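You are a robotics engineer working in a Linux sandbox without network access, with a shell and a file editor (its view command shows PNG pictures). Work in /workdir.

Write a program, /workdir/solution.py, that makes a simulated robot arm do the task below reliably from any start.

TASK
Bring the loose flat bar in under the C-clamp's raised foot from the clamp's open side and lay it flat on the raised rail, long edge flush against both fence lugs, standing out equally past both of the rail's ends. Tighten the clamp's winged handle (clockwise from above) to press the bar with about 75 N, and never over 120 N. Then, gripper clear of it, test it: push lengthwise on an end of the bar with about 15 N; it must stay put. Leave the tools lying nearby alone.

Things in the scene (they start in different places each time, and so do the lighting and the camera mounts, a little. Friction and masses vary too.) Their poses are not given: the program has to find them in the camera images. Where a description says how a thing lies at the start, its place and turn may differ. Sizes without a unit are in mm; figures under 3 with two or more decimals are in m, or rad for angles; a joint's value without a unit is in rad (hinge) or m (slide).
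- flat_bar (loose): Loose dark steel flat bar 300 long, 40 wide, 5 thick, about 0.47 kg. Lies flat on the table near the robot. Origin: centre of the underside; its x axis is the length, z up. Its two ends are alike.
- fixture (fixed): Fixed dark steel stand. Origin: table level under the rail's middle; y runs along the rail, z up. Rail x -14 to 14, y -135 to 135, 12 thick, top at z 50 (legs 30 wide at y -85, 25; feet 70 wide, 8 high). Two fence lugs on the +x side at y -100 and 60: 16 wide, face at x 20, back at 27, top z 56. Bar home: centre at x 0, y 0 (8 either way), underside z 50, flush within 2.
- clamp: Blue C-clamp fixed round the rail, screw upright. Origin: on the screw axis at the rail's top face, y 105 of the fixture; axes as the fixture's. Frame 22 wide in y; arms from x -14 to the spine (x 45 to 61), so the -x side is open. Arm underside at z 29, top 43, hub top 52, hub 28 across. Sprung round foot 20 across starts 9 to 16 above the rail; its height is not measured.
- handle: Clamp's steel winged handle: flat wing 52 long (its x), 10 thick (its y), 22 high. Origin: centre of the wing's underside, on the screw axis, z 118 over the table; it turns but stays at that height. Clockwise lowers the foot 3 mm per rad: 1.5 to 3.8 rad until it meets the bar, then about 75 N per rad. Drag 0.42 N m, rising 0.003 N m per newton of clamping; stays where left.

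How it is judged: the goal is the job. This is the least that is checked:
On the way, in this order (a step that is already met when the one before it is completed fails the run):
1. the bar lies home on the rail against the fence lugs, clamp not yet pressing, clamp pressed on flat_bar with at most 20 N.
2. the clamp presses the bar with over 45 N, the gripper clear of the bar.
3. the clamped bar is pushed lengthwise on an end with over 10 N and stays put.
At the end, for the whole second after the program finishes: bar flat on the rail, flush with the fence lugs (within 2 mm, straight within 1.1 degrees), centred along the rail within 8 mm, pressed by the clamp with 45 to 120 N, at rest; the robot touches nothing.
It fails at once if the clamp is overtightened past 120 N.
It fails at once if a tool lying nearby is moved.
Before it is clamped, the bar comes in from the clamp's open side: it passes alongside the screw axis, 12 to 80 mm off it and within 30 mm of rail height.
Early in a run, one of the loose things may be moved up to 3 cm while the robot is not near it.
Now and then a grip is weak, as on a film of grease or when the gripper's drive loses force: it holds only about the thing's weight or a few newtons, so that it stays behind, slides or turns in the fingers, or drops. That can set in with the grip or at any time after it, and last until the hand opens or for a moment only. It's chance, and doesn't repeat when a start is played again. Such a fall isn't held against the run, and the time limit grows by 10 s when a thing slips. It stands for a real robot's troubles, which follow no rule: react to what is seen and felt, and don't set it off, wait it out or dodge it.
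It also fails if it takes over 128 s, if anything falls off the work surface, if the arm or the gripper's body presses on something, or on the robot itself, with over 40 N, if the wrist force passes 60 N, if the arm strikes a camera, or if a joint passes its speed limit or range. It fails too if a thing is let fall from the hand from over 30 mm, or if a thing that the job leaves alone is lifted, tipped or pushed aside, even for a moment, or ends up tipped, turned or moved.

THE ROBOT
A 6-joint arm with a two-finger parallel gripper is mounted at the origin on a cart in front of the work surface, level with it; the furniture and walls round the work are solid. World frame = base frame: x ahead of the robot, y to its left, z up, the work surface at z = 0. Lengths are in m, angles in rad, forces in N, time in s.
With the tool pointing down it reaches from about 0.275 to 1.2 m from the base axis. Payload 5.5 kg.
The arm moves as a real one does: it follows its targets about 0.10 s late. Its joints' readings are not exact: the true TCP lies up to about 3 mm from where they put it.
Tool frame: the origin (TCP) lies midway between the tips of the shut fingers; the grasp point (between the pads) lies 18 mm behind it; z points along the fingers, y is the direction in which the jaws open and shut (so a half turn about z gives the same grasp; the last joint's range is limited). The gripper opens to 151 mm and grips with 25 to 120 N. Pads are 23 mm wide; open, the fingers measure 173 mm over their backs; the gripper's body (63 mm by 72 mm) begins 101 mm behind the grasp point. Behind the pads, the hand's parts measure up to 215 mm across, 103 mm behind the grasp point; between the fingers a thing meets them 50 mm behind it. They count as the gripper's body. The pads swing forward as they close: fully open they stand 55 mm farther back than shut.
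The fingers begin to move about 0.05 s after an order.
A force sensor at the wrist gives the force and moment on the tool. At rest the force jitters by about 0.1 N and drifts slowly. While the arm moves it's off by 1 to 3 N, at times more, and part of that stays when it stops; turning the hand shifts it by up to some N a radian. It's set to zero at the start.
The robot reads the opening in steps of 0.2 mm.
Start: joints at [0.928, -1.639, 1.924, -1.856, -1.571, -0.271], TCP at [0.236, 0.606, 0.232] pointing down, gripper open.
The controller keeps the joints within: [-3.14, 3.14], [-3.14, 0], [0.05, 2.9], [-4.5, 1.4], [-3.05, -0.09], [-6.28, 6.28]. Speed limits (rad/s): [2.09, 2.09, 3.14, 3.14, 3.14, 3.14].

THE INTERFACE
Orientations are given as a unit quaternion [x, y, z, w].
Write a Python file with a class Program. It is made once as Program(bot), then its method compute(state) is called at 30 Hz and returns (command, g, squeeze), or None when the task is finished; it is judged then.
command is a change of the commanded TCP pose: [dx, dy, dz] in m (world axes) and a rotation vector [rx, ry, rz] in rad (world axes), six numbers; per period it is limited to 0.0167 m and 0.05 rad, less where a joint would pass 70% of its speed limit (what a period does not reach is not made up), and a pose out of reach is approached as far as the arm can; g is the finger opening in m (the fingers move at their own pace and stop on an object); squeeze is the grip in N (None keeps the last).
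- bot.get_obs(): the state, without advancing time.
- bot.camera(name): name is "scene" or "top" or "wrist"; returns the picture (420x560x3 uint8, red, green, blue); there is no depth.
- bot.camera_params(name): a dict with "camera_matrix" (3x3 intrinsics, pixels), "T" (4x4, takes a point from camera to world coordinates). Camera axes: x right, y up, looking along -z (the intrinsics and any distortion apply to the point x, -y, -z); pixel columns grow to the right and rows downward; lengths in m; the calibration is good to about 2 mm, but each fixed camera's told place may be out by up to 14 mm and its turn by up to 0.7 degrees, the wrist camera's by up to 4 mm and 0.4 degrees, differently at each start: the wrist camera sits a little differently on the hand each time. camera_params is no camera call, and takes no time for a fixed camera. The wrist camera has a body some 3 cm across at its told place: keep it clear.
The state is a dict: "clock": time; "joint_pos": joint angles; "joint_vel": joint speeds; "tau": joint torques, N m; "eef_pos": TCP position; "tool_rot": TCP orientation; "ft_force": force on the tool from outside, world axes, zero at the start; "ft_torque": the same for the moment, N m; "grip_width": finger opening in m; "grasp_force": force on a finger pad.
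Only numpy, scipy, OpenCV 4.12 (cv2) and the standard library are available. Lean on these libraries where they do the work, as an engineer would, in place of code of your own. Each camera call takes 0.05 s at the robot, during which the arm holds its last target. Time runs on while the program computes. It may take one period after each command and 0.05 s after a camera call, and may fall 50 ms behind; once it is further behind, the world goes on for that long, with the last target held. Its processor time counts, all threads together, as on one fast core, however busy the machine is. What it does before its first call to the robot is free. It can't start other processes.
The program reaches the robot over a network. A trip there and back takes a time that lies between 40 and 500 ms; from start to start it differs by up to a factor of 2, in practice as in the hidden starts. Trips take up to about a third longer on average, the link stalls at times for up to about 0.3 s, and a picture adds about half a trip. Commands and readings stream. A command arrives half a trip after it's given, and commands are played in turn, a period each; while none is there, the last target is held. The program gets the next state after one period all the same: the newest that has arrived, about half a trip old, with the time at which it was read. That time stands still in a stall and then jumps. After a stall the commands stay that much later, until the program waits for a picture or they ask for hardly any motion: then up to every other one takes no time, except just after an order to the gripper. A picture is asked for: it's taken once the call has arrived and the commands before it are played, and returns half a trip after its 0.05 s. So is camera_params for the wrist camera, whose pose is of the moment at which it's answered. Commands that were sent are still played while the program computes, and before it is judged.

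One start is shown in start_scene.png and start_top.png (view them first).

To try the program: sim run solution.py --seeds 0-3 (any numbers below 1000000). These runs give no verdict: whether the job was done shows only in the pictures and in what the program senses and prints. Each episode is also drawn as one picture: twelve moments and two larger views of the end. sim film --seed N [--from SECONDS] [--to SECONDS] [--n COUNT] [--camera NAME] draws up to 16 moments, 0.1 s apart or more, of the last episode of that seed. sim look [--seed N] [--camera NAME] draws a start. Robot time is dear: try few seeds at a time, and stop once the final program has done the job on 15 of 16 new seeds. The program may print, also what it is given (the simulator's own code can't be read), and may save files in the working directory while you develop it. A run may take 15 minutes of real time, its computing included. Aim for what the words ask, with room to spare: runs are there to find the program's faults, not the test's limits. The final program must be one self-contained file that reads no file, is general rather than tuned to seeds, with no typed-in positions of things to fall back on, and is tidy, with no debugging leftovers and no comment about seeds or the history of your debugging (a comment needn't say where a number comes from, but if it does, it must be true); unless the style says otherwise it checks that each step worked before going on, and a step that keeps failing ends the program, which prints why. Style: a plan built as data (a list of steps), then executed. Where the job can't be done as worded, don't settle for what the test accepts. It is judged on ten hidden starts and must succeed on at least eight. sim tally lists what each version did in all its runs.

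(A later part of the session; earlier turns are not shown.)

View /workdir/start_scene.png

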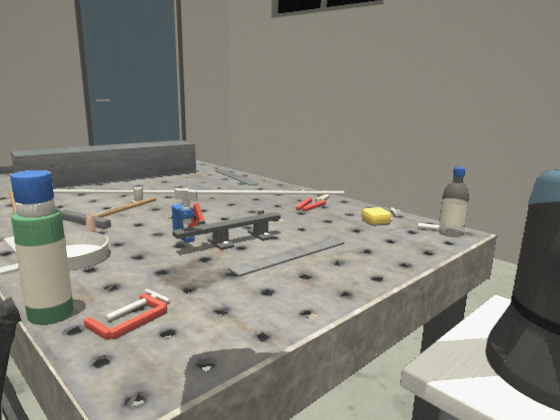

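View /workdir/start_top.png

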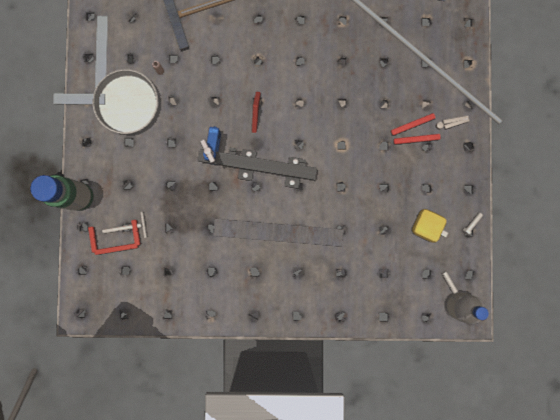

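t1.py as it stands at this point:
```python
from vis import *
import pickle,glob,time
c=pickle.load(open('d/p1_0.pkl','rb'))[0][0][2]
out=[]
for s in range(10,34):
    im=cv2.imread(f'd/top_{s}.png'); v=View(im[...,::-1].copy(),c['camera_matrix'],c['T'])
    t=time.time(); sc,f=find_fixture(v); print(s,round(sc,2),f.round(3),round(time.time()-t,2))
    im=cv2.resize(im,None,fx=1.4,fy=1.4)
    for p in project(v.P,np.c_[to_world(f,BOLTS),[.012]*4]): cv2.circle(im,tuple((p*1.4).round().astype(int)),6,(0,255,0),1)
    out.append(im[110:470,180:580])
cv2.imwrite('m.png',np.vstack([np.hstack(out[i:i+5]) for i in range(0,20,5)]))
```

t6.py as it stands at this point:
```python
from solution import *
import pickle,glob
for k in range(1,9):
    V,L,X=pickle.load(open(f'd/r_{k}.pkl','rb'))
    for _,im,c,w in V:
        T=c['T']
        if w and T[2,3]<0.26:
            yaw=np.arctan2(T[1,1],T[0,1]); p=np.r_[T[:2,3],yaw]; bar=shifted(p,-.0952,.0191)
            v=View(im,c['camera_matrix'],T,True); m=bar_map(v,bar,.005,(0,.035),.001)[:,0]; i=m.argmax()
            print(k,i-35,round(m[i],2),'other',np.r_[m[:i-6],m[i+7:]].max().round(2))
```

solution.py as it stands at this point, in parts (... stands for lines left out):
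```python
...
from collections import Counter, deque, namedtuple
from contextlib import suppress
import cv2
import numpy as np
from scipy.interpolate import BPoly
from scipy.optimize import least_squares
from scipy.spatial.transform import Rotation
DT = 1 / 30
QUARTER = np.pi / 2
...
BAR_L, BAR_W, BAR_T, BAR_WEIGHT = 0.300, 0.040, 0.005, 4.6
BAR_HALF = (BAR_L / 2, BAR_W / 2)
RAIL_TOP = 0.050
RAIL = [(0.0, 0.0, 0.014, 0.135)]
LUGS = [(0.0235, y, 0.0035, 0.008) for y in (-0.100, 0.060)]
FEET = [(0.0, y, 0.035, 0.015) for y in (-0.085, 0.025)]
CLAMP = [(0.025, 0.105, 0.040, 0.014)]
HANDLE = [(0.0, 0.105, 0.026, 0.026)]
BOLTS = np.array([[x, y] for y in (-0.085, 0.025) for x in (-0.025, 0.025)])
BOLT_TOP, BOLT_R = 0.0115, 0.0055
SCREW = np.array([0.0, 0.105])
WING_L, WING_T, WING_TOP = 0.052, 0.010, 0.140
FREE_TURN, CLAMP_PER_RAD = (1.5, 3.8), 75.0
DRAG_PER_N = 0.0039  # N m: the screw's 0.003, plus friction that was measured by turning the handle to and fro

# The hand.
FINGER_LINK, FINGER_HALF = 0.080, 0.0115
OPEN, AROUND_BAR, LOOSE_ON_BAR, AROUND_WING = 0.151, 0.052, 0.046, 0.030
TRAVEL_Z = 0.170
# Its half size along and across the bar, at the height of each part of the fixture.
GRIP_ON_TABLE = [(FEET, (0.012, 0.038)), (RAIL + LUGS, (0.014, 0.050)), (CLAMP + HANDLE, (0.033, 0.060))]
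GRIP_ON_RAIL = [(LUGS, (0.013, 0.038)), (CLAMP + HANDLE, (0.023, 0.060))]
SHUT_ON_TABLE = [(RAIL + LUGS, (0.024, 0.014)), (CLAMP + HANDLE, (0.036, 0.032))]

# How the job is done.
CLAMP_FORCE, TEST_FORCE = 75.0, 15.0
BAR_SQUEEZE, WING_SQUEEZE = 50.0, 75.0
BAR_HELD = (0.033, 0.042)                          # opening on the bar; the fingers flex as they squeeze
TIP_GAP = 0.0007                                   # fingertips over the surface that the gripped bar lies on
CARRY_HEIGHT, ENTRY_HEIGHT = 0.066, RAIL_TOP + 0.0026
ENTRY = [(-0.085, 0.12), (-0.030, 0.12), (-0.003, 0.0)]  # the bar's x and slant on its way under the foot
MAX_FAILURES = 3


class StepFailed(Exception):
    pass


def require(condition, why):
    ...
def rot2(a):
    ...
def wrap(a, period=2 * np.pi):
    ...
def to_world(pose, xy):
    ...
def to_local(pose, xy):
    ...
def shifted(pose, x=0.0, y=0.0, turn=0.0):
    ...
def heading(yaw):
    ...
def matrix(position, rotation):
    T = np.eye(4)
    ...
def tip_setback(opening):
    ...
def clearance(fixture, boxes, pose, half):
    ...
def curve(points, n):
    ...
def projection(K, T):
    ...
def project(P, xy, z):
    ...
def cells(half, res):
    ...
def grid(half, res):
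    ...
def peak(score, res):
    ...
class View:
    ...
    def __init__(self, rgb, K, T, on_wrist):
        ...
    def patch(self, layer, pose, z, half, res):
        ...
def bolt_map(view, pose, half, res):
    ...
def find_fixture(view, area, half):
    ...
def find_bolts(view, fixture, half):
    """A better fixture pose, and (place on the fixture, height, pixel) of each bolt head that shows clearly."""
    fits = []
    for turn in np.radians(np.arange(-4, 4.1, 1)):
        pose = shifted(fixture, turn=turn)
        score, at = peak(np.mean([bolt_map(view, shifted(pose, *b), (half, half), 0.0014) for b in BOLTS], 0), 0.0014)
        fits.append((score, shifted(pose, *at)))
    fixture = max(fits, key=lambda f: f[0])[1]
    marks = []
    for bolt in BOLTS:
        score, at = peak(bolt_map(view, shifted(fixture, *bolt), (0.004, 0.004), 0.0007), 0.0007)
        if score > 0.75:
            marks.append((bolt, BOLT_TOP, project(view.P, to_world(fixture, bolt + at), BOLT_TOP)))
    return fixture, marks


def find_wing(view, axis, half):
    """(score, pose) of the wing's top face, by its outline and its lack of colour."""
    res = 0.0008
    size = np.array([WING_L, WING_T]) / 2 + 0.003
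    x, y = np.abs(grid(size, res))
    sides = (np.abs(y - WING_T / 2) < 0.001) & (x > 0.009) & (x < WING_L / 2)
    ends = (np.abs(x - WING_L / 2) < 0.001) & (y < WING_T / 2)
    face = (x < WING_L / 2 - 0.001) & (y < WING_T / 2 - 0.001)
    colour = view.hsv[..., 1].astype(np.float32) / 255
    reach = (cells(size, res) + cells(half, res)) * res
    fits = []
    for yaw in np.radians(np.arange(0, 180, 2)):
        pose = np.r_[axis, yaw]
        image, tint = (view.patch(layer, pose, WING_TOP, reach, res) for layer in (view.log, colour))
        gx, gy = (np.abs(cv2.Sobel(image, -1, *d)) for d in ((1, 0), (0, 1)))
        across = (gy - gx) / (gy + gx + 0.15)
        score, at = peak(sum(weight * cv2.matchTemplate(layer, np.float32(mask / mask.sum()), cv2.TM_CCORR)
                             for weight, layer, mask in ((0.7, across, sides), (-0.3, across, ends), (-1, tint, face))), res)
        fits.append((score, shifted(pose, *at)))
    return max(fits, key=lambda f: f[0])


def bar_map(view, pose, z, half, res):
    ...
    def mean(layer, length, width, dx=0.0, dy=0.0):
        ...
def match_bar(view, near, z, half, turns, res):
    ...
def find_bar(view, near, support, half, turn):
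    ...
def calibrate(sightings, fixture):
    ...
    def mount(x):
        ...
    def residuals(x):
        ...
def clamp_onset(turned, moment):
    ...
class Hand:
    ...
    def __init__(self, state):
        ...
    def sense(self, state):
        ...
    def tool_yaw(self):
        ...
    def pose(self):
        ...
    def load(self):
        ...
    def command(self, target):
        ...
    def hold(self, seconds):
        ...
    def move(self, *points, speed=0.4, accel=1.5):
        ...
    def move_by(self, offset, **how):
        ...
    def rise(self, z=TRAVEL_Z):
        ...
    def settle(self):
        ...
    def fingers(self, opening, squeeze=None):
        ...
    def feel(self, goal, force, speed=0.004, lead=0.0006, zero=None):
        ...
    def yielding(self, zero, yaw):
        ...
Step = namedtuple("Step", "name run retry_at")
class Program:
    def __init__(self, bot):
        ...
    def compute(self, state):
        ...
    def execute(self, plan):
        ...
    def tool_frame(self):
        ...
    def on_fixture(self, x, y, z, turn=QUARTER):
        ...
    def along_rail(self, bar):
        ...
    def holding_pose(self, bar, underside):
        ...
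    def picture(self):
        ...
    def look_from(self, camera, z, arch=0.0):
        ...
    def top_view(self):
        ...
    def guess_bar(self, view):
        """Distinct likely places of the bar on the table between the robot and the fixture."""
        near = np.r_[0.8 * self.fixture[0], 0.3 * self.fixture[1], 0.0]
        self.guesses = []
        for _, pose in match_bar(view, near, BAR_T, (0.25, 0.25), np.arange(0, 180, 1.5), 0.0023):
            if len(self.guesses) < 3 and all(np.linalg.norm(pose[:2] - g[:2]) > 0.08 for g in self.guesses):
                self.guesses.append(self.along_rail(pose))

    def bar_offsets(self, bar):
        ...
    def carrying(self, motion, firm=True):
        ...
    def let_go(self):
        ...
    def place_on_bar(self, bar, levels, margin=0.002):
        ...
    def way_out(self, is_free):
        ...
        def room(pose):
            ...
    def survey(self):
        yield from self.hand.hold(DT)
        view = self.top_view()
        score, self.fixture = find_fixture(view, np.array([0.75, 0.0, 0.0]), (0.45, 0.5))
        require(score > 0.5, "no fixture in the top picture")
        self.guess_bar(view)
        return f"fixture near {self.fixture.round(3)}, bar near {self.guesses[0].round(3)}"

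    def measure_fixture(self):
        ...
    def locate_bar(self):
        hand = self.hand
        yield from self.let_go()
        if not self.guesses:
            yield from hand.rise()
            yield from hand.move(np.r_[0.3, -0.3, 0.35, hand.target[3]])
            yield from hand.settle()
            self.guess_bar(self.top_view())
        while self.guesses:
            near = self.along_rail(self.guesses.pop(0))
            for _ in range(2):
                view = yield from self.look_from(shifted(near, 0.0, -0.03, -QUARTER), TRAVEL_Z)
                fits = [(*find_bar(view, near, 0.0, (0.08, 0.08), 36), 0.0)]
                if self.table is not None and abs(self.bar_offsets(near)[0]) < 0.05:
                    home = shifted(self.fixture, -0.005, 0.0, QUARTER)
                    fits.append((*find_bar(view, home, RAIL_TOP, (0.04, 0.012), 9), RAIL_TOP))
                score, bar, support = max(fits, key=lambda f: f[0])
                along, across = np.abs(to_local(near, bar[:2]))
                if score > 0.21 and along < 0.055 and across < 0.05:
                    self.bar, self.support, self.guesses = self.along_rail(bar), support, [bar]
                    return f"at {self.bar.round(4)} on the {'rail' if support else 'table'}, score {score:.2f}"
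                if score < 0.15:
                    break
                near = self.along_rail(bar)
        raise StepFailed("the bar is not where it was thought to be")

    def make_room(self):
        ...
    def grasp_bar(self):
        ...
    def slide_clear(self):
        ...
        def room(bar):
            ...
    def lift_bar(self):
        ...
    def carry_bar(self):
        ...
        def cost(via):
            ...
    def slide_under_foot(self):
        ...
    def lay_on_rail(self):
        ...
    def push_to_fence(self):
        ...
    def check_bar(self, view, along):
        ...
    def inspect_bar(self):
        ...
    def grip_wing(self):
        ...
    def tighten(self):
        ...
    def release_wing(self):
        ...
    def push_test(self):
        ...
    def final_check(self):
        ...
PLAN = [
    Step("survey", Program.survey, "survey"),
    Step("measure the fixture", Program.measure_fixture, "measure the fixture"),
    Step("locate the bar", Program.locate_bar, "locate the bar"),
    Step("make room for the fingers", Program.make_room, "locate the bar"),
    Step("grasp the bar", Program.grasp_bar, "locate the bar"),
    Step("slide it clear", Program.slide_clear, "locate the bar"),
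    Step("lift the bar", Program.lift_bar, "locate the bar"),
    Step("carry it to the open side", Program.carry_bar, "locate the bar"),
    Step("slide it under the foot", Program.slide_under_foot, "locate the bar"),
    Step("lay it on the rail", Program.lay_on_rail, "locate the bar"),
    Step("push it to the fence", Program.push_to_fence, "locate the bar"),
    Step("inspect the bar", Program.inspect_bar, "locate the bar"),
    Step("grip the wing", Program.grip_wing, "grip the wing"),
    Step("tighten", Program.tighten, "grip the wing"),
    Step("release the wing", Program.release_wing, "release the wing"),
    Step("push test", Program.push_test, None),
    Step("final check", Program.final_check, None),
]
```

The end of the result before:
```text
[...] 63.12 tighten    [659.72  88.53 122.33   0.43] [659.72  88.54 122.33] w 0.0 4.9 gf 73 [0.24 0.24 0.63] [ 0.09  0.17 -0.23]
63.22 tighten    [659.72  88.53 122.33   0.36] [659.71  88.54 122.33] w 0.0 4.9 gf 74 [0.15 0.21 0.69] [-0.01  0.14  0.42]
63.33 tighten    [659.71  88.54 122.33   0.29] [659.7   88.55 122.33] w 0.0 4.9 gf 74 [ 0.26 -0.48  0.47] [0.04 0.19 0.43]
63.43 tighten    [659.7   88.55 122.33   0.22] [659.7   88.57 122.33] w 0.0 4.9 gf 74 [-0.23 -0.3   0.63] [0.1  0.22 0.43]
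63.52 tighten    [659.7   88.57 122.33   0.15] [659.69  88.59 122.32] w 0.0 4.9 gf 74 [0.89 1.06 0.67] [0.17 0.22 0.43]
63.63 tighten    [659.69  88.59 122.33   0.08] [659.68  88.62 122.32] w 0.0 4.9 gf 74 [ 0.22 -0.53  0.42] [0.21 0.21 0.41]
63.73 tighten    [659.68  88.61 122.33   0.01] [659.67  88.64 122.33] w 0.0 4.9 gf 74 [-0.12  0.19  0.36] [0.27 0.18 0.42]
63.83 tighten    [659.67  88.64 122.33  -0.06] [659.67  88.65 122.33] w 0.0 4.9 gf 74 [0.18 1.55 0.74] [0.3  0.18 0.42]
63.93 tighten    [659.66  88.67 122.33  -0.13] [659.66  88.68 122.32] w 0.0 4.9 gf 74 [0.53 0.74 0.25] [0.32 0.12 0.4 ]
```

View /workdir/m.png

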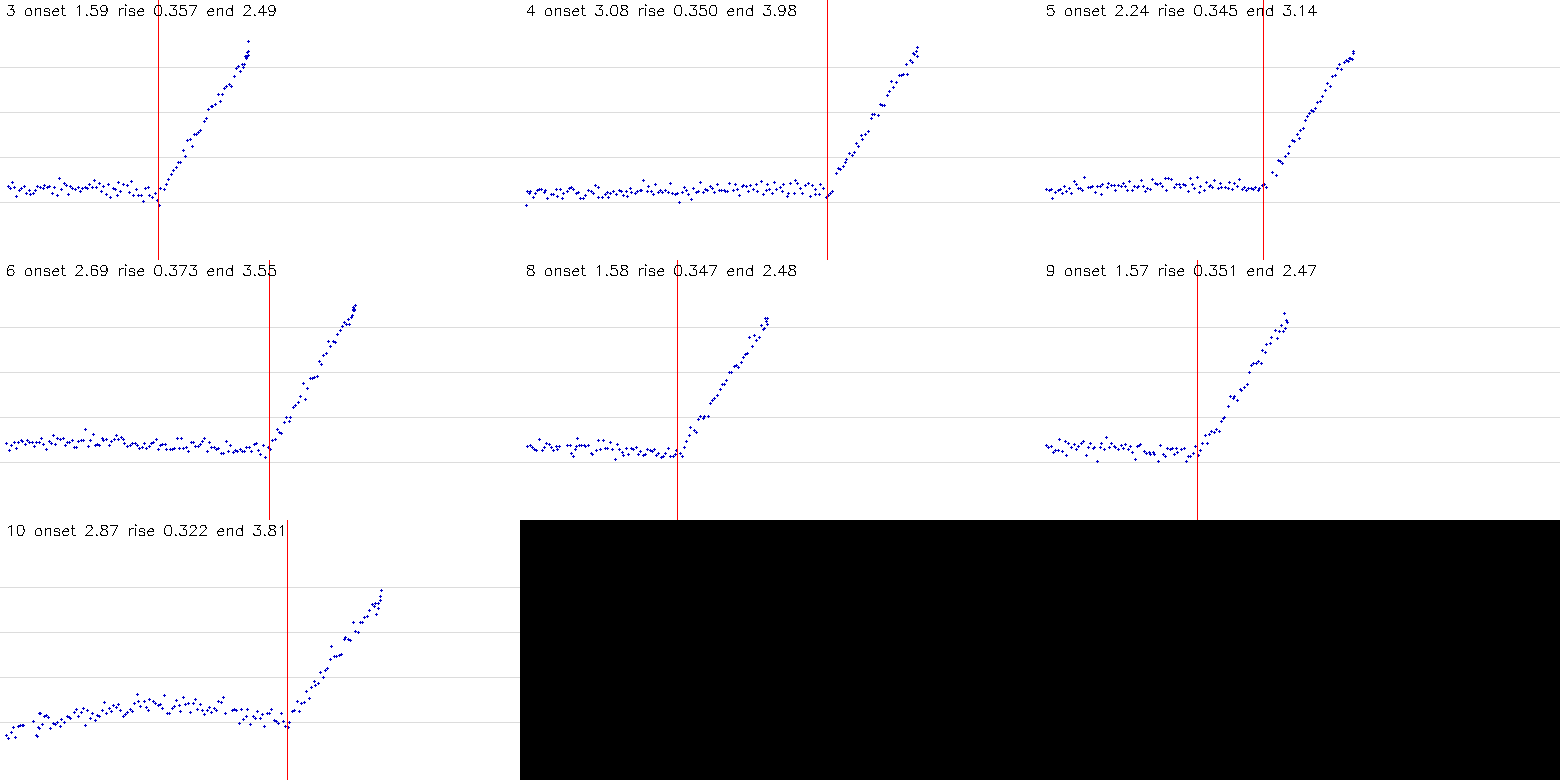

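```bash
cd /workdir; python3 - <<'E'
s=open('solution.py').read()
def rep(a,b,n=1):
    global s
    assert s.count(a)==n,(a,s.count(a)); s=s.replace(a,b)
rep('''        """Distinct likely places of the bar on the table between the robot and the fixture."""
        near = np.r_[0.8 * self.fixture[0], 0.3 * self.fixture[1], 0.0]
''','''        """Distinct likely places of the bar in a top picture."""
''')
rep("match_bar(view, near, BAR_T, (0.25, 0.25), np","match_bar(view, WORK_AREA, BAR_T, (0.3, 0.3), np")
rep("np.array([0.75, 0.0, 0.0]), (0.45, 0.5))","WORK_AREA, (0.5, 0.5))")
rep("hand.move(np.r_[0.3, -0.3, 0.35, hand.target[3]])","hand.move(np.r_[OUT_OF_VIEW, hand.target[3]])")
rep("TRAVEL_Z = 0.170\n","")
rep("MAX_FAILURES = 3\n","""TRAVEL_Z = 0.170                                   # TCP height that clears the fixture
WORK_AREA = np.array([0.6, 0.0, 0.0])              # middle of the region that is searched in the top picture
OUT_OF_VIEW = (0.3, -0.3, 0.35)                    # where the hand does not hide that region
MAX_FAILURES = 4
""")
open('solution.py','w').write(s)
E
cat > t7.py <<'E'
from solution import *
import solution,pickle
c=pickle.load(open('d/p1_0.pkl','rb'))[0][0][2]
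for s in range(10,34):
    v=View(cv2.imread(f'd/top_{s}.png')[...,::-1].copy(),c['camera_matrix'],c['T'],False)
    F=match_bar(v,WORK_AREA,BAR_T,(.3,.3),np.arange(0,180,1.5),.0023); f=F[0][1]
    o=[a for a in F if np.linalg.norm(a[1][:2]-f[:2])>.08][0]; print(s,round(F[0][0],2),f.round(2),round(o[0],2),o[1].round(2),round(find_fixture(v,WORK_AREA,(.5,.5))[0],2))
src=open('solution.py').read().replace("        fits.append((score, shifted(pose, *at)))\n    return max(fits, key=lambda f: f[0])","        fits.append((score, shifted(pose, *at)))\n    return fits"); G={}; exec(src,G)
for k in range(1,11):
    V,L,X=pickle.load(open(f'd/r_{k}.pkl','rb')); a=to_world(X['fixture'],SCREW)
    for _,im,c,w in V:
        if w and np.linalg.norm(c['T'][:2,3]-a)<.045 and c['T'][2,3]>.4:
            F=G['find_wing'](View(im,c['camera_matrix'],c['T'],True),a,.004); b=max(F,key=lambda f:f[0])
            print(k,round(b[0],2),b[1][2].round(2),round(max(f[0] for f in F if abs(wrap(f[1][2]-b[1][2],np.pi))>.3),2))
E
python3 t7.py; sed -n '/^Step = /,$p' solution.py; awk 'length>125' solution.py
```

```text
10 0.21 [ 0.43 -0.1   1.75] 0.12 [ 0.34 -0.31  1.6 ] 0.78
11 0.23 [0.41 0.07 1.31] 0.12 [0.86 0.29 1.54] 0.85
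12 0.25 [ 0.54 -0.05  1.07] 0.11 [0.32 0.13 3.12] 0.87
13 0.29 [0.57 0.12 1.44] 0.12 [0.6  0.29 1.39] 0.88
14 0.2 [0.46 0.   1.83] 0.09 [ 0.59 -0.23  1.6 ] 0.79
15 0.18 [0.45 0.05 1.94] 0.11 [0.32 0.26 1.6 ] 0.88
16 0.28 [ 0.45 -0.18  1.49] 0.1 [0.29 0.15 0.08] 0.88
17 0.16 [ 0.47 -0.02  1.96] 0.09 [0.33 0.02 3.06] 0.83
18 0.2 [ 0.55 -0.1   1.73] 0.1 [0.87 0.26 1.54] 0.86
19 0.21 [0.51 0.06 1.81] 0.11 [0.32 0.11 0.05] 0.86
20 0.21 [ 0.47 -0.15  1.88] 0.12 [ 0.69 -0.3   1.6 ] 0.78
21 0.2 [0.43 0.02 0.86] 0.09 [ 0.29 -0.28  1.54] 0.85
22 0.21 [0.42 0.2  1.96] 0.12 [0.46 0.1  1.91] 0.84
23 0.26 [0.51 0.14 1.88] 0.09 [ 0.89 -0.19  1.57] 0.81
24 0.24 [ 0.53 -0.01  0.89] 0.12 [ 0.7  -0.25  1.6 ] 0.82
25 0.21 [0.48 0.01 1.78] 0.12 [ 0.52 -0.2   1.73] 0.87
26 0.2 [0.52 0.13 1.94] 0.11 [0.56 0.04 1.99] 0.85
27 0.21 [0.52 0.   1.49] 0.13 [ 0.52 -0.13  1.6 ] 0.8
28 0.26 [ 0.5  -0.01  1.7 ] 0.23 [ 0.51 -0.09  1.68] 0.84
29 0.21 [ 0.46 -0.02  1.36] 0.1 [0.3  0.09 1.54] 0.86
30 0.19 [0.46 0.09 1.15] 0.1 [0.29 0.16 0.05] 0.84
31 0.19 [ 0.49 -0.03  1.86] 0.09 [0.68 0.16 1.57] 0.83
32 0.26 [0.57 0.05 1.15] 0.12 [ 0.31 -0.29  1.57] 0.85
33 0.26 [ 0.55 -0.08  1.88] 0.14 [ 0.52 -0.    1.94] 0.8
1 0.58 1.68 0.15
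1 0.51 1.71 0.11
2 0.43 0.63 0.15
2 0.44 0.63 0.1
3 0.55 1.5 0.16
3 0.52 1.5 0.1
4 0.51 0.14 0.12
4 0.56 0.1 0.14
5 0.62 2.13 0.12
5 0.68 2.13 0.17
6 0.54 2.65 0.11
6 0.53 2.65 0.1
7 0.54 1.5 0.16
8 0.53 1.5 0.18
8 0.42 1.47 0.12
9 0.55 1.5 0.15
9 0.52 1.5 0.09
10 0.5 2.86 0.09
10 0.46 2.9 0.14
10 0.45 2.9 0.12
Step = namedtuple("Step", "name run retry_at")


class Program:
    def __init__(self, bot):
        self.bot = bot
        self.hand = Hand(bot.get_obs())
        wrist = bot.camera_params("wrist")
        self.wrist_K, self.mount = wrist["camera_matrix"], np.linalg.inv(self.tool_frame()) @ wrist["T"]
        self.fixture = None    # its pose
        self.sightings = []    # wrist views of it, with the marks found in them
        self.guesses = []      # where the bar may lie, likeliest first
        self.bar = None        # its pose when last seen
        self.support = 0.0     # height of what it lies on
        self.table = None      # TCP height at which the shut fingers touch the table
        self.grip_at = 0.0     # where it is gripped, from its middle along its length
        self.grip_z = None     # TCP height over the gripped bar's underside
        self.empty_load = None  # force and moment just before a grip
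        self.wing_yaw = None   # hand yaw that fits the wing
        self.turn_from = None  # hand yaw at which the tightening began
        self.drag = []         # (turn, moment) while tightening
        self.commands = self.execute(PLAN)

    def compute(self, state):
        self.hand.sense(state)
        return next(self.commands, None)

    def execute(self, plan):
        names, failures = [step.name for step in plan], Counter()
        index = 0
        while index < len(plan):
            step = plan[index]
            try:
                note = yield from step.run(self)
                print(f"{self.hand.state['clock']:6.1f} s  {step.name}: {note or 'done'}")
                index += 1
            except StepFailed as why:
                failures[step.name] += 1
                print(f"{self.hand.state['clock']:6.1f} s  {step.name} FAILED: {why}")
                if step.retry_at is None or failures[step.name] >= MAX_FAILURES:
                    print(f"Stopping with the job not done, at '{step.name}': {why}")
                    return
                index = names.index(step.retry_at)

    # ------------------------------------------------------------ helpers

    def tool_frame(self):
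        state = self.bot.get_obs()
        return matrix(state["eef_pos"], Rotation.from_quat(state["tool_rot"]))

    def on_fixture(self, x, y, z, turn=QUARTER):
        """A hand pose given in the fixture's frame."""
        return np.r_[to_world(self.fixture, (x, y)), z, self.fixture[2] + turn]

    def along_rail(self, bar):
        """The same bar pose, with its x towards the clamp's end of the rail."""
        rail = self.fixture[2] + QUARTER
        return np.r_[bar[:2], rail + wrap(bar[2] - rail, np.pi)]

    def holding_pose(self, bar, underside):
        """The hand pose that holds the bar at a pose and height."""
        return np.r_[to_world(bar, (self.grip_at, 0)), self.grip_z + underside, bar[2]]

    def picture(self):
        yield from self.hand.hold(0.3)
        rgb = self.bot.camera("wrist")
        self.hand.sense(self.bot.get_obs())
        return View(rgb, self.wrist_K, self.tool_frame() @ self.mount, on_wrist=True)

    def look_from(self, camera, z, arch=0.0):
        """A wrist picture with the camera over a planar pose and the TCP at height z."""
        hand = self.hand
        goal = np.r_[to_world(camera, self.mount[:2, 3] * (-1, 1)), z, camera[2]]
        yield from hand.rise(TRAVEL_Z - 0.01)
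        hand.opening = OPEN
        yield from hand.move((hand.target + goal) / 2 + (0, 0, arch, 0), goal)
        return (yield from self.picture())

    def top_view(self):
        params = self.bot.camera_params("top")
        return View(self.bot.camera("top"), params["camera_matrix"], params["T"], on_wrist=False)

    def guess_bar(self, view):
        """Distinct likely places of the bar in a top picture."""
        self.guesses = []
        for _, pose in match_bar(view, WORK_AREA, BAR_T, (0.3, 0.3), np.arange(0, 180, 1.5), 0.0023):
            if len(self.guesses) < 3 and all(np.linalg.norm(pose[:2] - g[:2]) > 0.08 for g in self.guesses):
                self.guesses.append(self.along_rail(pose))

    def bar_offsets(self, bar):
        """The bar's offset from home: across the rail, along it, and its slant."""
        return *to_local(self.fixture, bar[:2]), bar[2] - self.fixture[2] - QUARTER

    def carrying(self, motion, firm=True):
        """Run a motion while watching that the bar stays in the fingers and, if asked, that the grip is firm."""
        hand = self.hand
        try:
            while True:
                require(hand.width > BAR_HELD[0], "the bar slipped from the fingers")
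                require(not firm or hand.state["grasp_force"] > 0.4 * BAR_SQUEEZE, "the grip went weak")
                self.guesses = [shifted(hand.pose()[[0, 1, 3]], -self.grip_at)]
                yield next(motion)
        except StopIteration as end:
            return end.value

    def let_go(self):
        """Open the hand; a bar that is still held in the air is first lowered to the table, beside the fixture."""
        hand = self.hand
        if hand.opening > BAR_W:
            return
        x = to_local(self.fixture, hand.target[:2])[0]
        height = hand.position[2] - self.grip_z
        borne = height < 0.005 or (height < RAIL_TOP + 0.005 and abs(x) < 0.012)
        if not borne:
            with suppress(StepFailed):
                if -0.1 < x:
                    yield from self.carrying(hand.move_by(heading(self.fixture[2]) * (-0.1 - x), accel=0.4), firm=False)
                yield from self.carrying(hand.move_by((0, 0, self.grip_z + 0.008 - hand.target[2]), accel=0.4), firm=False)
                yield from self.carrying(hand.settle(), firm=False)
        yield from hand.fingers(LOOSE_ON_BAR)

    def place_on_bar(self, bar, levels, margin=0.002):
        """The place nearest the bar's middle where the hand, one rectangle per level of the fixture, clears it."""
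        for along in sorted(np.arange(-0.025, 0.026, 0.005), key=abs):
            if all(clearance(self.fixture, boxes, shifted(bar, along), half) > margin for boxes, half in levels):
                return along
        return None

    def way_out(self, is_free):
        """The shortest shift of the bar away from the fixture that gets it free."""
        def room(pose):
            return clearance(self.fixture, FEET, pose, BAR_HALF)

        for distance in np.arange(0.01, 0.12, 0.01):
            for angle in np.radians([180, 135, 225, 90, 270]):
                shift = distance * heading(self.fixture[2] + angle)
                if is_free(self.bar + shift) and min(room(self.bar + shift / 2), room(self.bar + shift)) > min(room(self.bar), 0.003):
                    return shift
        raise StepFailed("no way to get the bar away from the fixture")

    # ------------------------------------------------------------ steps

    def survey(self):
        yield from self.hand.hold(DT)
        view = self.top_view()
        score, self.fixture = find_fixture(view, WORK_AREA, (0.5, 0.5))
        require(score > 0.5, "no fixture in the top picture")
        self.guess_bar(view)
        return f"fixture near {self.fixture.round(3)}, bar near {self.guesses[0].round(3)}"

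    def measure_fixture(self):
        """Views from three sides fix both the fixture's pose and the wrist camera's true mount."""
        aside = 0.012 * len(self.sightings) / 3  # a repeat moves the arm's shadow
        for x, y, turn in ((0.0, SCREW[1], QUARTER), (0.015, -0.02, 0.0), (0.0, -0.085, -QUARTER)):
            view = yield from self.look_from(shifted(self.fixture, x, y + aside, turn), 0.19 + aside,
                                             arch=0.0 if self.sightings else 0.2)
            fixture, marks = find_bolts(view, self.fixture, 0.05)
            if len(marks) >= 2:
                self.fixture = fixture
            if y == SCREW[1]:
                score, wing = find_wing(view, to_world(self.fixture, SCREW), 0.005)
                if score > 0.25:
                    marks.append((SCREW, WING_TOP, project(view.P, wing[:2], WING_TOP)))
            self.sightings.append((view, marks))
        counts = [len(marks) for _, marks in self.sightings]
        require(sum(counts) >= 7 and sum(n >= 2 for n in counts) >= 2, f"too few marks seen: {counts}")
        fixture, correction, miss = calibrate(self.sightings, self.fixture)
        require(miss < 0.7, f"the views disagree by {miss:.1f} pixels")
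        self.fixture, self.mount = fixture, self.mount @ correction
        return f"at {fixture.round(4)}, from {counts} marks within {miss:.2f} pixels"

    def locate_bar(self):
        hand = self.hand
        yield from self.let_go()
        if not self.guesses:
            yield from hand.rise()
            yield from hand.move(np.r_[OUT_OF_VIEW, hand.target[3]])
            yield from hand.settle()
            self.guess_bar(self.top_view())
        while self.guesses:
            near = self.along_rail(self.guesses.pop(0))
            for _ in range(2):
                view = yield from self.look_from(shifted(near, 0.0, -0.03, -QUARTER), TRAVEL_Z)
                fits = [(*find_bar(view, near, 0.0, (0.08, 0.08), 36), 0.0)]
                if self.table is not None and abs(self.bar_offsets(near)[0]) < 0.05:
                    home = shifted(self.fixture, -0.005, 0.0, QUARTER)
                    fits.append((*find_bar(view, home, RAIL_TOP, (0.04, 0.012), 9), RAIL_TOP))
                score, bar, support = max(fits, key=lambda f: f[0])
                along, across = np.abs(to_local(near, bar[:2]))
                if score > 0.21 and along < 0.055 and across < 0.05:
                    self.bar, self.support, self.guesses = self.along_rail(bar), support, [bar]
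                    return f"at {self.bar.round(4)} on the {'rail' if support else 'table'}, score {score:.2f}"
                if score < 0.15:
                    break
                near = self.along_rail(bar)
        raise StepFailed("the bar is not where it was thought to be")

    def make_room(self):
        """If the fingers do not fit between the bar and the fixture, press on the bar and drag it away."""
        hand = self.hand
        if self.support or self.place_on_bar(self.bar, GRIP_ON_TABLE) is not None:
            return "not needed"
        shift = self.way_out(lambda bar: self.place_on_bar(bar, GRIP_ON_TABLE, 0.025) is not None)
        length = np.linalg.norm(shift)
        spot = shifted(self.bar, 0.0, 0.008 * np.sign(shift @ heading(self.bar[2] + QUARTER)))
        along = self.place_on_bar(spot, SHUT_ON_TABLE)
        require(along is not None, "no room to press on the bar")
        table = self.table or 0.0
        start = np.r_[to_world(spot, (along, 0)), table + 0.032, self.bar[2] - QUARTER]
        hand.opening = 0.0
        yield from hand.move(np.r_[start[:2], TRAVEL_Z, start[3]])
        yield from hand.move(start)
        yield from hand.settle()
        yield from hand.hold(0.2)
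        zero = hand.load()[:3]
        on_foot = clearance(self.fixture, FEET, self.bar, BAR_HALF) < 0.002
        yield from hand.feel(np.r_[start[:2], table + (0.017 if on_foot else 0.009), start[3]], 3.0, speed=0.02, lead=0.003)
        dragged, deadline = 0.0, hand.state["clock"] + 15.0
        while dragged < length and hand.state["clock"] < deadline:
            dragged += 0.02 * DT * (hand.force[2] - zero[2] > 4.0)
            z = max(hand.position[2] - 0.0007, hand.target[2] - 0.004 * DT, table + 0.0015)
            yield hand.command(np.r_[start[:2] + shift[:2] * dragged / length, z, start[3]])
        yield from hand.move_by((0, 0, 0.02), accel=0.5)
        hand.opening = AROUND_BAR
        self.guesses = [self.bar + shift * dragged / length]
        seen = yield from self.locate_bar()
        require(self.place_on_bar(self.bar, GRIP_ON_TABLE) is not None, "the bar did not come far enough")
        return f"dragged {dragged * 1e3:.0f} mm, now {seen}"

    def grasp_bar(self):
        hand = self.hand
        along = self.place_on_bar(self.bar, GRIP_ON_RAIL if self.support else GRIP_ON_TABLE)
        require(along is not None, "no room for the fingers beside the bar")
        self.grip_at = along
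        hand.opening = AROUND_BAR
        over = np.r_[to_world(self.bar, (self.grip_at, 0)), TRAVEL_Z, self.bar[2]]
        yield from hand.move(over)
        yield from hand.move_by((0, 0, self.support + 0.025 - TRAVEL_Z))
        if not self.support:
            score, bar = find_bar((yield from self.picture()), self.bar, 0.0, (0.0, 0.035), 9)
            moved = to_local(self.bar, bar[:2])[1]
            require(abs(moved) < 0.004 and abs(bar[2] - self.bar[2]) < 0.05, "the bar has been moved")
            touching = -tip_setback(AROUND_BAR) + (self.table or 0.0)
            doubt = 0.0033 if self.table is None else 0.0015
            yield from hand.move_by((0, 0, touching + doubt - hand.target[2]), accel=0.4)
            yield from hand.settle()
            yield from hand.hold(0.1)
            require((yield from hand.feel(hand.target - (0, 0, doubt + 0.005, 0), 3.0)), "the table was not felt")
            self.table = hand.position[2] + tip_setback(AROUND_BAR)
        self.grip_z = self.table + TIP_GAP - tip_setback(BAR_W)
        yield from hand.move(self.holding_pose(self.bar, self.support), accel=0.4)
        yield from hand.settle()
        yield from hand.hold(0.2)
        self.empty_load = hand.load()
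        yield from hand.fingers(BAR_HELD[0] - 0.003, BAR_SQUEEZE)
        yield from hand.hold(0.1)
        require(BAR_HELD[0] < hand.width < BAR_HELD[1], f"the fingers stopped at {hand.width * 1e3:.1f} mm")
        self.grip_z = hand.position[2] - self.support
        return f"{self.grip_at * 1e3:.0f} mm from its middle, table at {self.table * 1e3:.1f} mm"

    def slide_clear(self):
        """An end of the bar may lie under the rail or the clamp: draw it out before lifting."""
        def room(bar):
            return clearance(self.fixture, RAIL + LUGS + CLAMP, bar, BAR_HALF)

        if self.support or room(self.bar) > 0.008:
            return "not needed"
        free = self.bar + self.way_out(lambda bar: room(bar) > 0.012)
        yield from self.carrying(self.hand.move(self.holding_pose(self.bar, 0.003), accel=0.4))
        yield from self.carrying(self.hand.move(self.holding_pose(free, 0.003), accel=0.4))
        self.bar = free

    def lift_bar(self):
        hand = self.hand
        lifted = self.holding_pose(self.bar, ENTRY_HEIGHT if self.support else CARRY_HEIGHT)
        yield from self.carrying(hand.move(lifted, accel=0.6))
        yield from self.carrying(hand.settle())
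        yield from self.carrying(hand.hold(0.1))
        load = hand.load() - self.empty_load
        tipping = load[3:] @ heading(self.bar[2] + QUARTER) + self.grip_at * BAR_WEIGHT
        require(self.support or abs(tipping) < 0.3, "an end of the bar is caught")
        return f"it weighs {-load[2]:.1f} N"

    def carry_bar(self):
        """To the rail's open side, along the shortest curve that keeps the bar off the fixture."""
        if self.support:
            return "already on the rail"
        hand = self.hand
        x, slant = ENTRY[0]
        entry = shifted(self.fixture, x, 0.0, QUARTER + slant)

        def cost(via):
            path = curve([self.bar, via, entry], 20)
            rail = min(clearance(self.fixture, RAIL + LUGS, p, BAR_HALF) for p in path[1:])
            clamp = min(min(clearance(self.fixture, CLAMP, p, BAR_HALF),
                            clearance(self.fixture, CLAMP + HANDLE, shifted(p, self.grip_at), (0.023, 0.055)))
                        for p in path[1:])
            length = np.linalg.norm(np.diff(path[:, :2], axis=0), axis=1).sum()
            return length + 3 * max(0.01 - rail, 0) + 100 * max(0.012 - clamp, 0)

        middle = (self.bar + entry) / 2
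        via = min((middle + np.r_[rot2(self.fixture[2]) @ (dx, dy), 0.0]
                   for dx in (0.0, -0.05, -0.12) for dy in (0.0, -0.15, 0.15)), key=cost)
        yield from self.carrying(hand.move(self.holding_pose(via, CARRY_HEIGHT), self.holding_pose(entry, CARRY_HEIGHT),
                                           speed=0.25, accel=0.6))
        yield from self.carrying(hand.move(self.holding_pose(entry, ENTRY_HEIGHT), accel=0.4))
        yield from self.carrying(hand.settle())

    def slide_under_foot(self):
        """Come in on a slant: a bar that hangs too low then meets the rail with its end, and gives."""
        hand = self.hand
        yield from self.carrying(hand.hold(0.1))
        zero = hand.load()[:3]
        for x, slant in ENTRY[2 if self.support else 1:]:
            goal = self.holding_pose(shifted(self.fixture, x, 0.0, QUARTER + slant), ENTRY_HEIGHT)
            met = yield from self.carrying(hand.feel(goal, 7.0, speed=0.03, lead=0.012, zero=zero), firm=False)
            require(not met, "the bar met the fixture")
        yield from self.carrying(hand.settle(), firm=False)

    def lay_on_rail(self):
        hand = self.hand
        yield from hand.hold(0.1)
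        start = hand.position[2]
        felt = yield from self.carrying(hand.feel(hand.target - (0, 0, 0.0045, 0), 3.0, lead=0.0008), firm=False)
        require(felt or hand.load()[2] - self.empty_load[2] > -BAR_WEIGHT / 2, "the rail does not bear the bar")
        lowered = start - hand.position[2]
        yield from hand.fingers(LOOSE_ON_BAR)
        return f"after {lowered * 1e3:.1f} mm"

    def push_to_fence(self):
        """One finger pushes the loose bar between the lugs, so that it aligns itself on both."""
        hand = self.hand
        across = heading(self.fixture[2])
        gap = (hand.opening - BAR_W) / 2
        yield from hand.move_by(across * (gap + 0.001) - (0, 0, 0.0012), accel=0.1)
        yield from hand.settle()
        yield from hand.hold(0.1)
        touched = yield from hand.feel(hand.target + np.r_[across * 0.008, 0], 6.0, lead=0.0013)
        fence = to_local(self.fixture, hand.position[:2])[0] - gap
        hand.opening = AROUND_BAR
        yield from hand.move_by(-across * gap, accel=0.1)
        require(touched, "the fence was not felt")
        return f"felt {fence * 1e3:.1f} mm from where it was seen"

    def check_bar(self, view, along):
        score, bar = find_bar(view, shifted(self.fixture, turn=QUARTER), RAIL_TOP, (0.04, 0.012), 4.5)
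        self.guesses = [bar]
        x, y, slant = self.bar_offsets(bar)
        seen = f"{x * 1e3:.1f} mm across, {y * 1e3:.1f} mm along, {np.degrees(slant):.1f} deg, score {score:.2f}"
        require(score > 0.15, f"no bar seen on the rail: {seen}")
        require(abs(x) < 0.002 and abs(y) < along and abs(slant) < 0.019, f"the bar is not home: {seen}")
        return seen

    def inspect_bar(self):
        view = yield from self.look_from(shifted(self.fixture, 0.0, 0.13, QUARTER), 0.23)
        seen = self.check_bar(view, 0.005)
        score, wing = find_wing(view, to_world(self.fixture, SCREW), 0.003)
        require(score > 0.15, "the wing was not seen")
        self.wing_yaw = self.hand.target[3] + wrap(wing[2] - self.hand.target[3], np.pi)
        return f"{seen}; wing score {score:.2f}"

    def grip_wing(self):
        """Close slowly and give way, so that the wing centres the hand and not the other way round."""
        hand = self.hand
        if hand.opening < AROUND_WING:
            yield from hand.fingers(AROUND_WING)
        hand.opening = AROUND_WING
        around = np.r_[to_world(self.fixture, SCREW), self.table + WING_TOP - 0.018, self.wing_yaw]
        if hand.target[2] > WING_TOP:
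            yield from hand.move(np.r_[around[:2], WING_TOP + 0.025, around[3]])
        yield from hand.move(around, accel=0.5)
        yield from hand.settle()
        yield from hand.hold(0.2)
        self.empty_load = hand.load()
        yield from hand.fingers(WING_T + 0.006, WING_SQUEEZE)
        for opening in np.r_[np.arange(hand.opening, 0.0, -0.008 * DT), np.zeros(15)]:
            hand.opening = opening
            yield hand.yielding(self.empty_load[:3], self.wing_yaw)
        require(0.002 < hand.width < WING_T + 0.002, f"the fingers stopped at {hand.width * 1e3:.1f} mm")
        return f"centred by {np.linalg.norm(hand.position[:2] - around[:2]) * 1e3:.1f} mm"

    def tighten(self):
        """Turn until the drag begins to rise, which is the foot meeting the bar, and a measured turn further.

        The force is taken as the mean of what the turn and the drag say.
        """
        hand = self.hand
        if self.turn_from is None:
            self.turn_from = hand.target[3]
        shut, begun = hand.width, self.turn_from - hand.target[3]
        onset, rise, rate, clock = np.inf, CLAMP_PER_RAD * DRAG_PER_N, 0.0, None
        while True:
            turned, sent = self.turn_from - hand.pose()[3], self.turn_from - hand.target[3]
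            require(hand.width < shut + 0.003, "the grip on the wing gave way")
            if hand.state["clock"] != clock and hand.width < shut + 0.001:
                clock, self.wing_yaw = hand.state["clock"], self.turn_from - turned
                if turned > begun + 0.06 and sent > turned + 0.01:
                    self.drag.append((turned, hand.moment[2]))
                if turned > FREE_TURN[0] - 0.2 and len(self.drag) > 10:
                    onset, rise = clamp_onset(*np.transpose(self.drag))
            enough = onset + CLAMP_FORCE / np.mean([CLAMP_PER_RAD, rise / DRAG_PER_N])
            if turned > enough - 0.02:
                break
            require(turned < FREE_TURN[1] + 1.1, "the drag does not rise: the foot meets nothing")
            rate = np.clip((min(enough, turned + 0.45) - sent) / 0.15, 0.0, min(0.7, rate + 3 * DT))
            yield hand.yielding(self.empty_load[:3], hand.target[3] - rate * DT)
        return (f"foot down at {onset:.2f} rad; {(sent - onset) * CLAMP_PER_RAD:.0f} N by the turn, "
                f"{(sent - onset) * rise / DRAG_PER_N:.0f} N by the drag")

    def release_wing(self):
        yield from self.hand.fingers(AROUND_WING)
        require(self.hand.width > AROUND_WING - 0.005, "the fingers did not open")
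        yield from self.hand.rise()

    def push_test(self):
        """Shut fingers push on the bar's end that is away from the clamp."""
        hand = self.hand
        turn = hand.target[3] - self.fixture[2]
        turn -= wrap(turn, QUARTER)
        along = heading(self.fixture[2] + QUARTER)
        end = self.bar_offsets(self.guesses[0])[1] - BAR_L / 2 - FINGER_HALF
        z = self.table + RAIL_TOP - 0.004
        hand.opening = 0.0
        yield from hand.rise()
        yield from hand.move(self.on_fixture(0.0, end - 0.03, TRAVEL_Z + 0.02, turn), self.on_fixture(0.0, end - 0.012, z + 0.03, turn))
        yield from hand.move(self.on_fixture(0.0, end - 0.012, z, turn), self.on_fixture(0.0, end - 0.004, z, turn), accel=0.4)
        yield from hand.settle()
        yield from hand.hold(0.2)
        zero = hand.load()[:3]
        felt = yield from hand.feel(hand.target + np.r_[along * 0.012, 0], 2.0, lead=0.0012)
        require(felt, "the bar's end was not felt")
        touch = hand.position
        yield from hand.move_by(along * 0.001)
        yield from hand.hold(0.5)
        held, deadline = 0.0, hand.state["clock"] + 8.0
        while held < 1.0 and hand.state["clock"] < deadline and (hand.position - touch) @ along < 0.002:
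            push = (zero - hand.load()[:3]) @ along
            held = held + DT if abs(push - TEST_FORCE) < 1.5 else 0.0
            yield hand.command(hand.target + np.r_[along * (TEST_FORCE - push) * 1e-4 * DT, 0])
        gave = (hand.position - touch) @ along
        yield from hand.move_by(-along * 0.012, accel=0.3)
        require(held >= 1.0 and gave < 0.001, f"the bar gave {gave * 1e3:.1f} mm")
        middle = to_local(self.fixture, touch[:2])[1] + BAR_L / 2 + FINGER_HALF
        return f"{push:.1f} N, hand gave {gave * 1e3:.2f} mm, bar's middle felt at {middle * 1e3:.1f} mm"

    def final_check(self):
        turn = 0.0 if self.hand.target[3] - self.fixture[2] > -QUARTER else -np.pi
        view = yield from self.look_from(shifted(self.fixture, 0.02 * np.cos(turn), 0.03, turn), 0.2)
        return self.check_bar(view, 0.008)


PLAN = [
    Step("survey", Program.survey, "survey"),
    Step("measure the fixture", Program.measure_fixture, "measure the fixture"),
    Step("locate the bar", Program.locate_bar, "locate the bar"),
    Step("make room for the fingers", Program.make_room, "locate the bar"),
    Step("grasp the bar", Program.grasp_bar, "locate the bar"),
    Step("slide it clear", Program.slide_clear, "locate the bar"),
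    Step("lift the bar", Program.lift_bar, "locate the bar"),
    Step("carry it to the open side", Program.carry_bar, "locate the bar"),
    Step("slide it under the foot", Program.slide_under_foot, "locate the bar"),
    Step("lay it on the rail", Program.lay_on_rail, "locate the bar"),
    Step("push it to the fence", Program.push_to_fence, "locate the bar"),
    Step("inspect the bar", Program.inspect_bar, "locate the bar"),
    Step("grip the wing", Program.grip_wing, "grip the wing"),
    Step("tighten", Program.tighten, "grip the wing"),
    Step("release the wing", Program.release_wing, "release the wing"),
    Step("push test", Program.push_test, None),
    Step("final check", Program.final_check, None),
]
                if is_free(self.bar + shift) and min(room(self.bar + shift / 2), room(self.bar + shift)) > min(room(self.bar), 0.003):
        yield from hand.move(self.on_fixture(0.0, end - 0.03, TRAVEL_Z + 0.02, turn), self.on_fixture(0.0, end - 0.012, z + 0.03, turn))
        yield from hand.move(self.on_fixture(0.0, end - 0.012, z, turn), self.on_fixture(0.0, end - 0.004, z, turn), accel=0.4)
```

```bash
cd /workdir; python3 - <<'E'
s=open('solution.py').read()
def rep(a,b,n=1):
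    global s
    assert s.count(a)==n,(a,s.count(a)); s=s.replace(a,b)
def between(a,b,new):
    global s
    i=s.index(a); j=s.index(b,i); s=s[:i]+new+s[j:]
between("        self.fixture = None ","        self.commands =",'''        self.fixture = None     # its pose
        self.sightings = []     # wrist views of it, with the marks found in them
        self.table = None       # TCP height at which the shut fingers touch the table
        self.guesses = []       # where the bar may lie, likeliest first
        self.bar = None         # its pose when last seen
        self.support = 0.0      # height of what it lies on
        self.grip_at = 0.0      # where it is gripped, from its middle along its length
        self.grip_z = None      # TCP height over its underside while gripped
        self.empty_load = None  # force and moment just before a grip
        self.wing_view = None   # a picture from over the wing that has not been used yet
        self.wing_yaw = None    # hand yaw that fits the wing
        self.turn_from = None   # hand yaw at which the tightening began
        self.drag = []          # (turn, moment) while tightening
''')
between("        height = hand.position[2] - self.grip_z","        yield from hand.fingers(LOOSE_ON_BAR)",'''        height = hand.target[2] - self.grip_z
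        if height > 0.008 and not (height < RAIL_TOP + 0.005 and abs(x) < 0.012):
            aside = heading(self.fixture[2]) * min(-0.1 - x, 0.0)
            with suppress(StepFailed):
                yield from self.carrying(hand.move_by(aside, accel=0.4), firm=False)
                yield from self.carrying(hand.move_by((0, 0, 0.008 - height), accel=0.4), firm=False)
                yield from self.carrying(hand.settle(), firm=False)
''')
rep("""                if is_free(self.bar + shift) and min(room(self.bar + shift / 2), room(self.bar + shift)) > min(room(self.bar), 0.003):
""","""                on_the_way = min(room(self.bar + shift / 2), room(self.bar + shift))
                if on_the_way > min(room(self.bar), 0.003) and is_free(self.bar + shift):
""")
rep("""        yield from hand.move(self.on_fixture(0.0, end - 0.03, TRAVEL_Z + 0.02, turn), self.on_fixture(0.0, end - 0.012, z + 0.03, turn))
        yield from hand.move(self.on_fixture(0.0, end - 0.012, z, turn), self.on_fixture(0.0, end - 0.004, z, turn), accel=0.4)
""","""        yield from hand.move(before_end(0.030, TRAVEL_Z + 0.02), before_end(0.012, z + 0.03))
        yield from hand.move(before_end(0.012, z), before_end(0.004, z), accel=0.4)
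""")
rep("""        end = self.bar_offsets(self.guesses[0])[1] - BAR_L / 2 - FINGER_HALF
        z = self.table + RAIL_TOP - 0.004
""","""        end = self.bar_offsets(self.bar)[1] - BAR_L / 2 - FINGER_HALF
        z = self.table + RAIL_TOP - 0.004

        def before_end(gap, height):
            return np.r_[to_world(self.fixture, (0.0, end - gap)), height, self.fixture[2] + turn]

""")
between("    def on_fixture(","    def along_rail","")
rep("        self.guesses = [bar]\n        x, y, slant","        self.bar, self.guesses = bar, [bar]\n        x, y, slant")
between("    def inspect_bar(self):","    def grip_wing",'''    def inspect_bar(self):
        self.wing_view = yield from self.look_from(shifted(self.fixture, 0.0, 0.13, QUARTER), 0.23)
        return self.check_bar(self.wing_view, 0.005)

    def locate_wing(self):
        view = self.wing_view or (yield from self.look_from(shifted(self.fixture, *SCREW, QUARTER), 0.18))
        self.wing_view = None
        score, wing = find_wing(view, to_world(self.fixture, SCREW), 0.003)
        require(score > 0.25, "the wing was not seen")
        self.wing_yaw = self.hand.target[3] + wrap(wing[2] - self.hand.target[3], np.pi)
        return f"turned {wing[2]:.2f} rad, score {score:.2f}"

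''')
rep("""    Step("grip the wing",""","""    Step("locate the wing", Program.locate_wing, "locate the wing"),
    Step("grip the wing",""")
rep("            score, bar = find_bar((yield from self.picture())","            _, bar = find_bar((yield from self.picture())")
rep("gave < 0.001, f\"the bar gave {gave * 1e3:.1f} mm\")","gave < 0.0012, f\"no steady push: {push:.1f} N, gave {gave * 1e3:.1f} mm\")")
rep("""        held, deadline = 0.0, hand""","""        push, held, deadline = 0.0, 0.0, hand""")
rep("""    def check_bar(self, view, along):
""","""    def check_bar(self, view, along):
        \"\"\"Require that a wrist view shows the bar home, centred within `along`.\"\"\"
""")
open('solution.py','w').write(s)
E
python3 -m pyflakes solution.py 2>/dev/null; sim run solution.py --seeds 100-107 > o1.txt; grep -E "^seed.*ran|peaks|FAILED|Stop|Trace|Error|tighten|push test|final|dragged|clear: done|locate the bar|measure|fence|lay" o1.txt
```

```text
seed 100: ran (71.68 s, 0.72 s of it while the program computed)
  peaks (forces smoothed over 0.04 s; joint_speed as a share of its limit): {'wrist_N': 19.26, 'joint_speed': 0.51}
      10.0 s  measure the fixture: at [ 0.6859 -0.1035 -0.2333], from [4, 4, 4] marks within 0.20 pixels
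      13.4 s  locate the bar: at [0.5608 0.1089 2.0857] on the table, score 0.44
      22.4 s  lift the bar FAILED: the grip went weak
      26.1 s  locate the bar: at [0.5613 0.1081 2.09  ] on the table, score 0.39
      43.0 s  lay it on the rail: after 1.7 mm
      45.6 s  push it to the fence: felt 0.3 mm from where it was seen
      56.9 s  tighten: foot down at 1.52 rad; 69 N by the turn, 82 N by the drag
      67.1 s  push test: 14.6 N, hand gave 0.42 mm, bar's middle felt at 1.9 mm
      70.2 s  final check: 0.5 mm across, 1.4 mm along, 0.2 deg, score 0.38
seed 101: ran (60.39 s, 0.65 s of it while the program computed)
  peaks (forces smoothed over 0.04 s; joint_speed as a share of its limit): {'wrist_N': 21.55, 'joint_speed': 0.47}
       9.4 s  measure the fixture: at [0.6721 0.0842 0.0476], from [5, 4, 4] marks within 0.17 pixels
      11.9 s  locate the bar: at [0.4849 0.1316 1.5097] on the table, score 0.44
      29.7 s  lay it on the rail: after 1.7 mm
      32.2 s  push it to the fence: felt -0.0 mm from where it was seen
      46.2 s  tighten: foot down at 2.82 rad; 64 N by the turn, 86 N by the drag
      56.5 s  push test: 14.6 N, hand gave 0.60 mm, bar's middle felt at 2.4 mm
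      59.0 s  final check: 0.1 mm across, -0.3 mm along, -0.2 deg, score 0.43
seed 102: ran (59.9 s, 0.64 s of it while the program computed)
  peaks (forces smoothed over 0.04 s; joint_speed as a share of its limit): {'wrist_N': 21.47, 'joint_speed': 0.52}
       9.9 s  measure the fixture: at [ 0.6254 -0.078  -0.1027], from [5, 4, 4] marks within 0.21 pixels
      12.6 s  locate the bar: at [ 0.4538 -0.1222  1.5795] on the table, score 0.45
      31.0 s  lay it on the rail: after 1.7 mm
      33.8 s  push it to the fence: felt 0.4 mm from where it was seen
      45.5 s  tighten: foot down at 1.74 rad; 68 N by the turn, 83 N by the drag
      55.3 s  push test: 14.6 N, hand gave 0.47 mm, bar's middle felt at 2.5 mm
      58.5 s  final check: 0.4 mm across, 0.8 mm along, -0.2 deg, score 0.38
seed 103: ran (60.03 s, 0.91 s of it while the program computed)
  peaks (forces smoothed over 0.04 s; joint_speed as a share of its limit): {'wrist_N': 20.01, 'joint_speed': 0.47}
       9.8 s  measure the fixture: at [ 0.6485 -0.1084  0.176 ], from [5, 4, 4] marks within 0.14 pixels
      12.0 s  locate the bar: at [ 0.5262 -0.1317  1.405 ] on the table, score 0.44
      28.7 s  lay it on the rail: after 1.9 mm
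      31.2 s  push it to the fence: felt 0.6 mm from where it was seen
      45.6 s  tighten: foot down at 3.17 rad; 68 N by the turn, 84 N by the drag
      56.3 s  push test: 14.4 N, hand gave 0.56 mm, bar's middle felt at 2.9 mm
      58.6 s  final check: 0.2 mm across, -0.1 mm along, 0.0 deg, score 0.40
seed 104: ran (65.8 s, 0.67 s of it while the program computed)
  peaks (forces smoothed over 0.04 s; joint_speed as a share of its limit): {'wrist_N': 28.17, 'joint_speed': 0.54}
      10.1 s  measure the fixture: at [ 0.5554 -0.0806 -0.1888], from [3, 4, 3] marks within 0.13 pixels
      13.2 s  locate the bar: at [0.4048 0.0477 1.837 ] on the table, score 0.45
      33.3 s  lay it on the rail: after 1.7 mm
      36.1 s  push it to the fence: felt 0.1 mm from where it was seen
      50.9 s  tighten: foot down at 2.89 rad; 67 N by the turn, 84 N by the drag
      61.8 s  push test: 14.7 N, hand gave 0.55 mm, bar's middle felt at 2.9 mm
      64.3 s  final check: 0.1 mm across, 0.1 mm along, -0.2 deg, score 0.39
seed 105: ran (60.54 s, 0.69 s of it while the program computed)
  peaks (forces smoothed over 0.04 s; joint_speed as a share of its limit): {'wrist_N': 26.67, 'joint_speed': 0.58}
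       9.4 s  measure the fixture: at [0.6912 0.0466 0.0019], from [4, 4, 4] marks within 0.11 pixels
      11.8 s  locate the bar: at [ 0.4178 -0.0793  1.2741] on the table, score 0.44
      30.0 s  lay it on the rail: after 1.3 mm
      32.5 s  push it to the fence: felt 0.0 mm from where it was seen
      46.3 s  tighten: foot down at 2.71 rad; 63 N by the turn, 87 N by the drag
      56.7 s  push test: 14.5 N, hand gave 0.56 mm, bar's middle felt at 2.5 mm
      59.1 s  final check: -0.2 mm across, -0.1 mm along, 0.0 deg, score 0.42
seed 106: ran (57.36 s, 0.86 s of it while the program computed)
  peaks (forces smoothed over 0.04 s; joint_speed as a share of its limit): {'wrist_N': 19.82, 'joint_speed': 0.54}
       9.6 s  measure the fixture: at [ 0.6672 -0.0322 -0.0216], from [5, 4, 4] marks within 0.12 pixels
      11.6 s  locate the bar: at [ 0.4665 -0.1881  0.8378] on the table, score 0.42
      28.9 s  lay it on the rail: after 1.7 mm
      31.3 s  push it to the fence: felt 0.1 mm from where it was seen
      43.4 s  tighten: foot down at 2.17 rad; 71 N by the turn, 81 N by the drag
      52.9 s  push test: 14.6 N, hand gave 0.43 mm, bar's middle felt at 1.1 mm
      56.0 s  final check: 0.1 mm across, 0.6 mm along, 0.0 deg, score 0.39
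seed 107: ran (62.24 s, 1.0 s of it while the program computed)
  peaks (forces smoothed over 0.04 s; joint_speed as a share of its limit): {'wrist_N': 24.03, 'joint_speed': 0.52}
       9.7 s  measure the fixture: at [0.6503 0.1096 0.1135], from [5, 4, 4] marks within 0.14 pixels
      12.9 s  locate the bar: at [ 0.4824 -0.0261  2.3736] on the table, score 0.42
      30.7 s  lay it on the rail: after 1.6 mm
      33.3 s  push it to the fence: felt 0.3 mm from where it was seen
      47.9 s  tighten: foot down at 3.06 rad; 75 N by the turn, 76 N by the drag
      57.6 s  push test: 14.5 N, hand gave 0.44 mm, bar's middle felt at 0.7 mm
      60.8 s  final check: 0.4 mm across, -0.1 mm along, 0.0 deg, score 0.39
```

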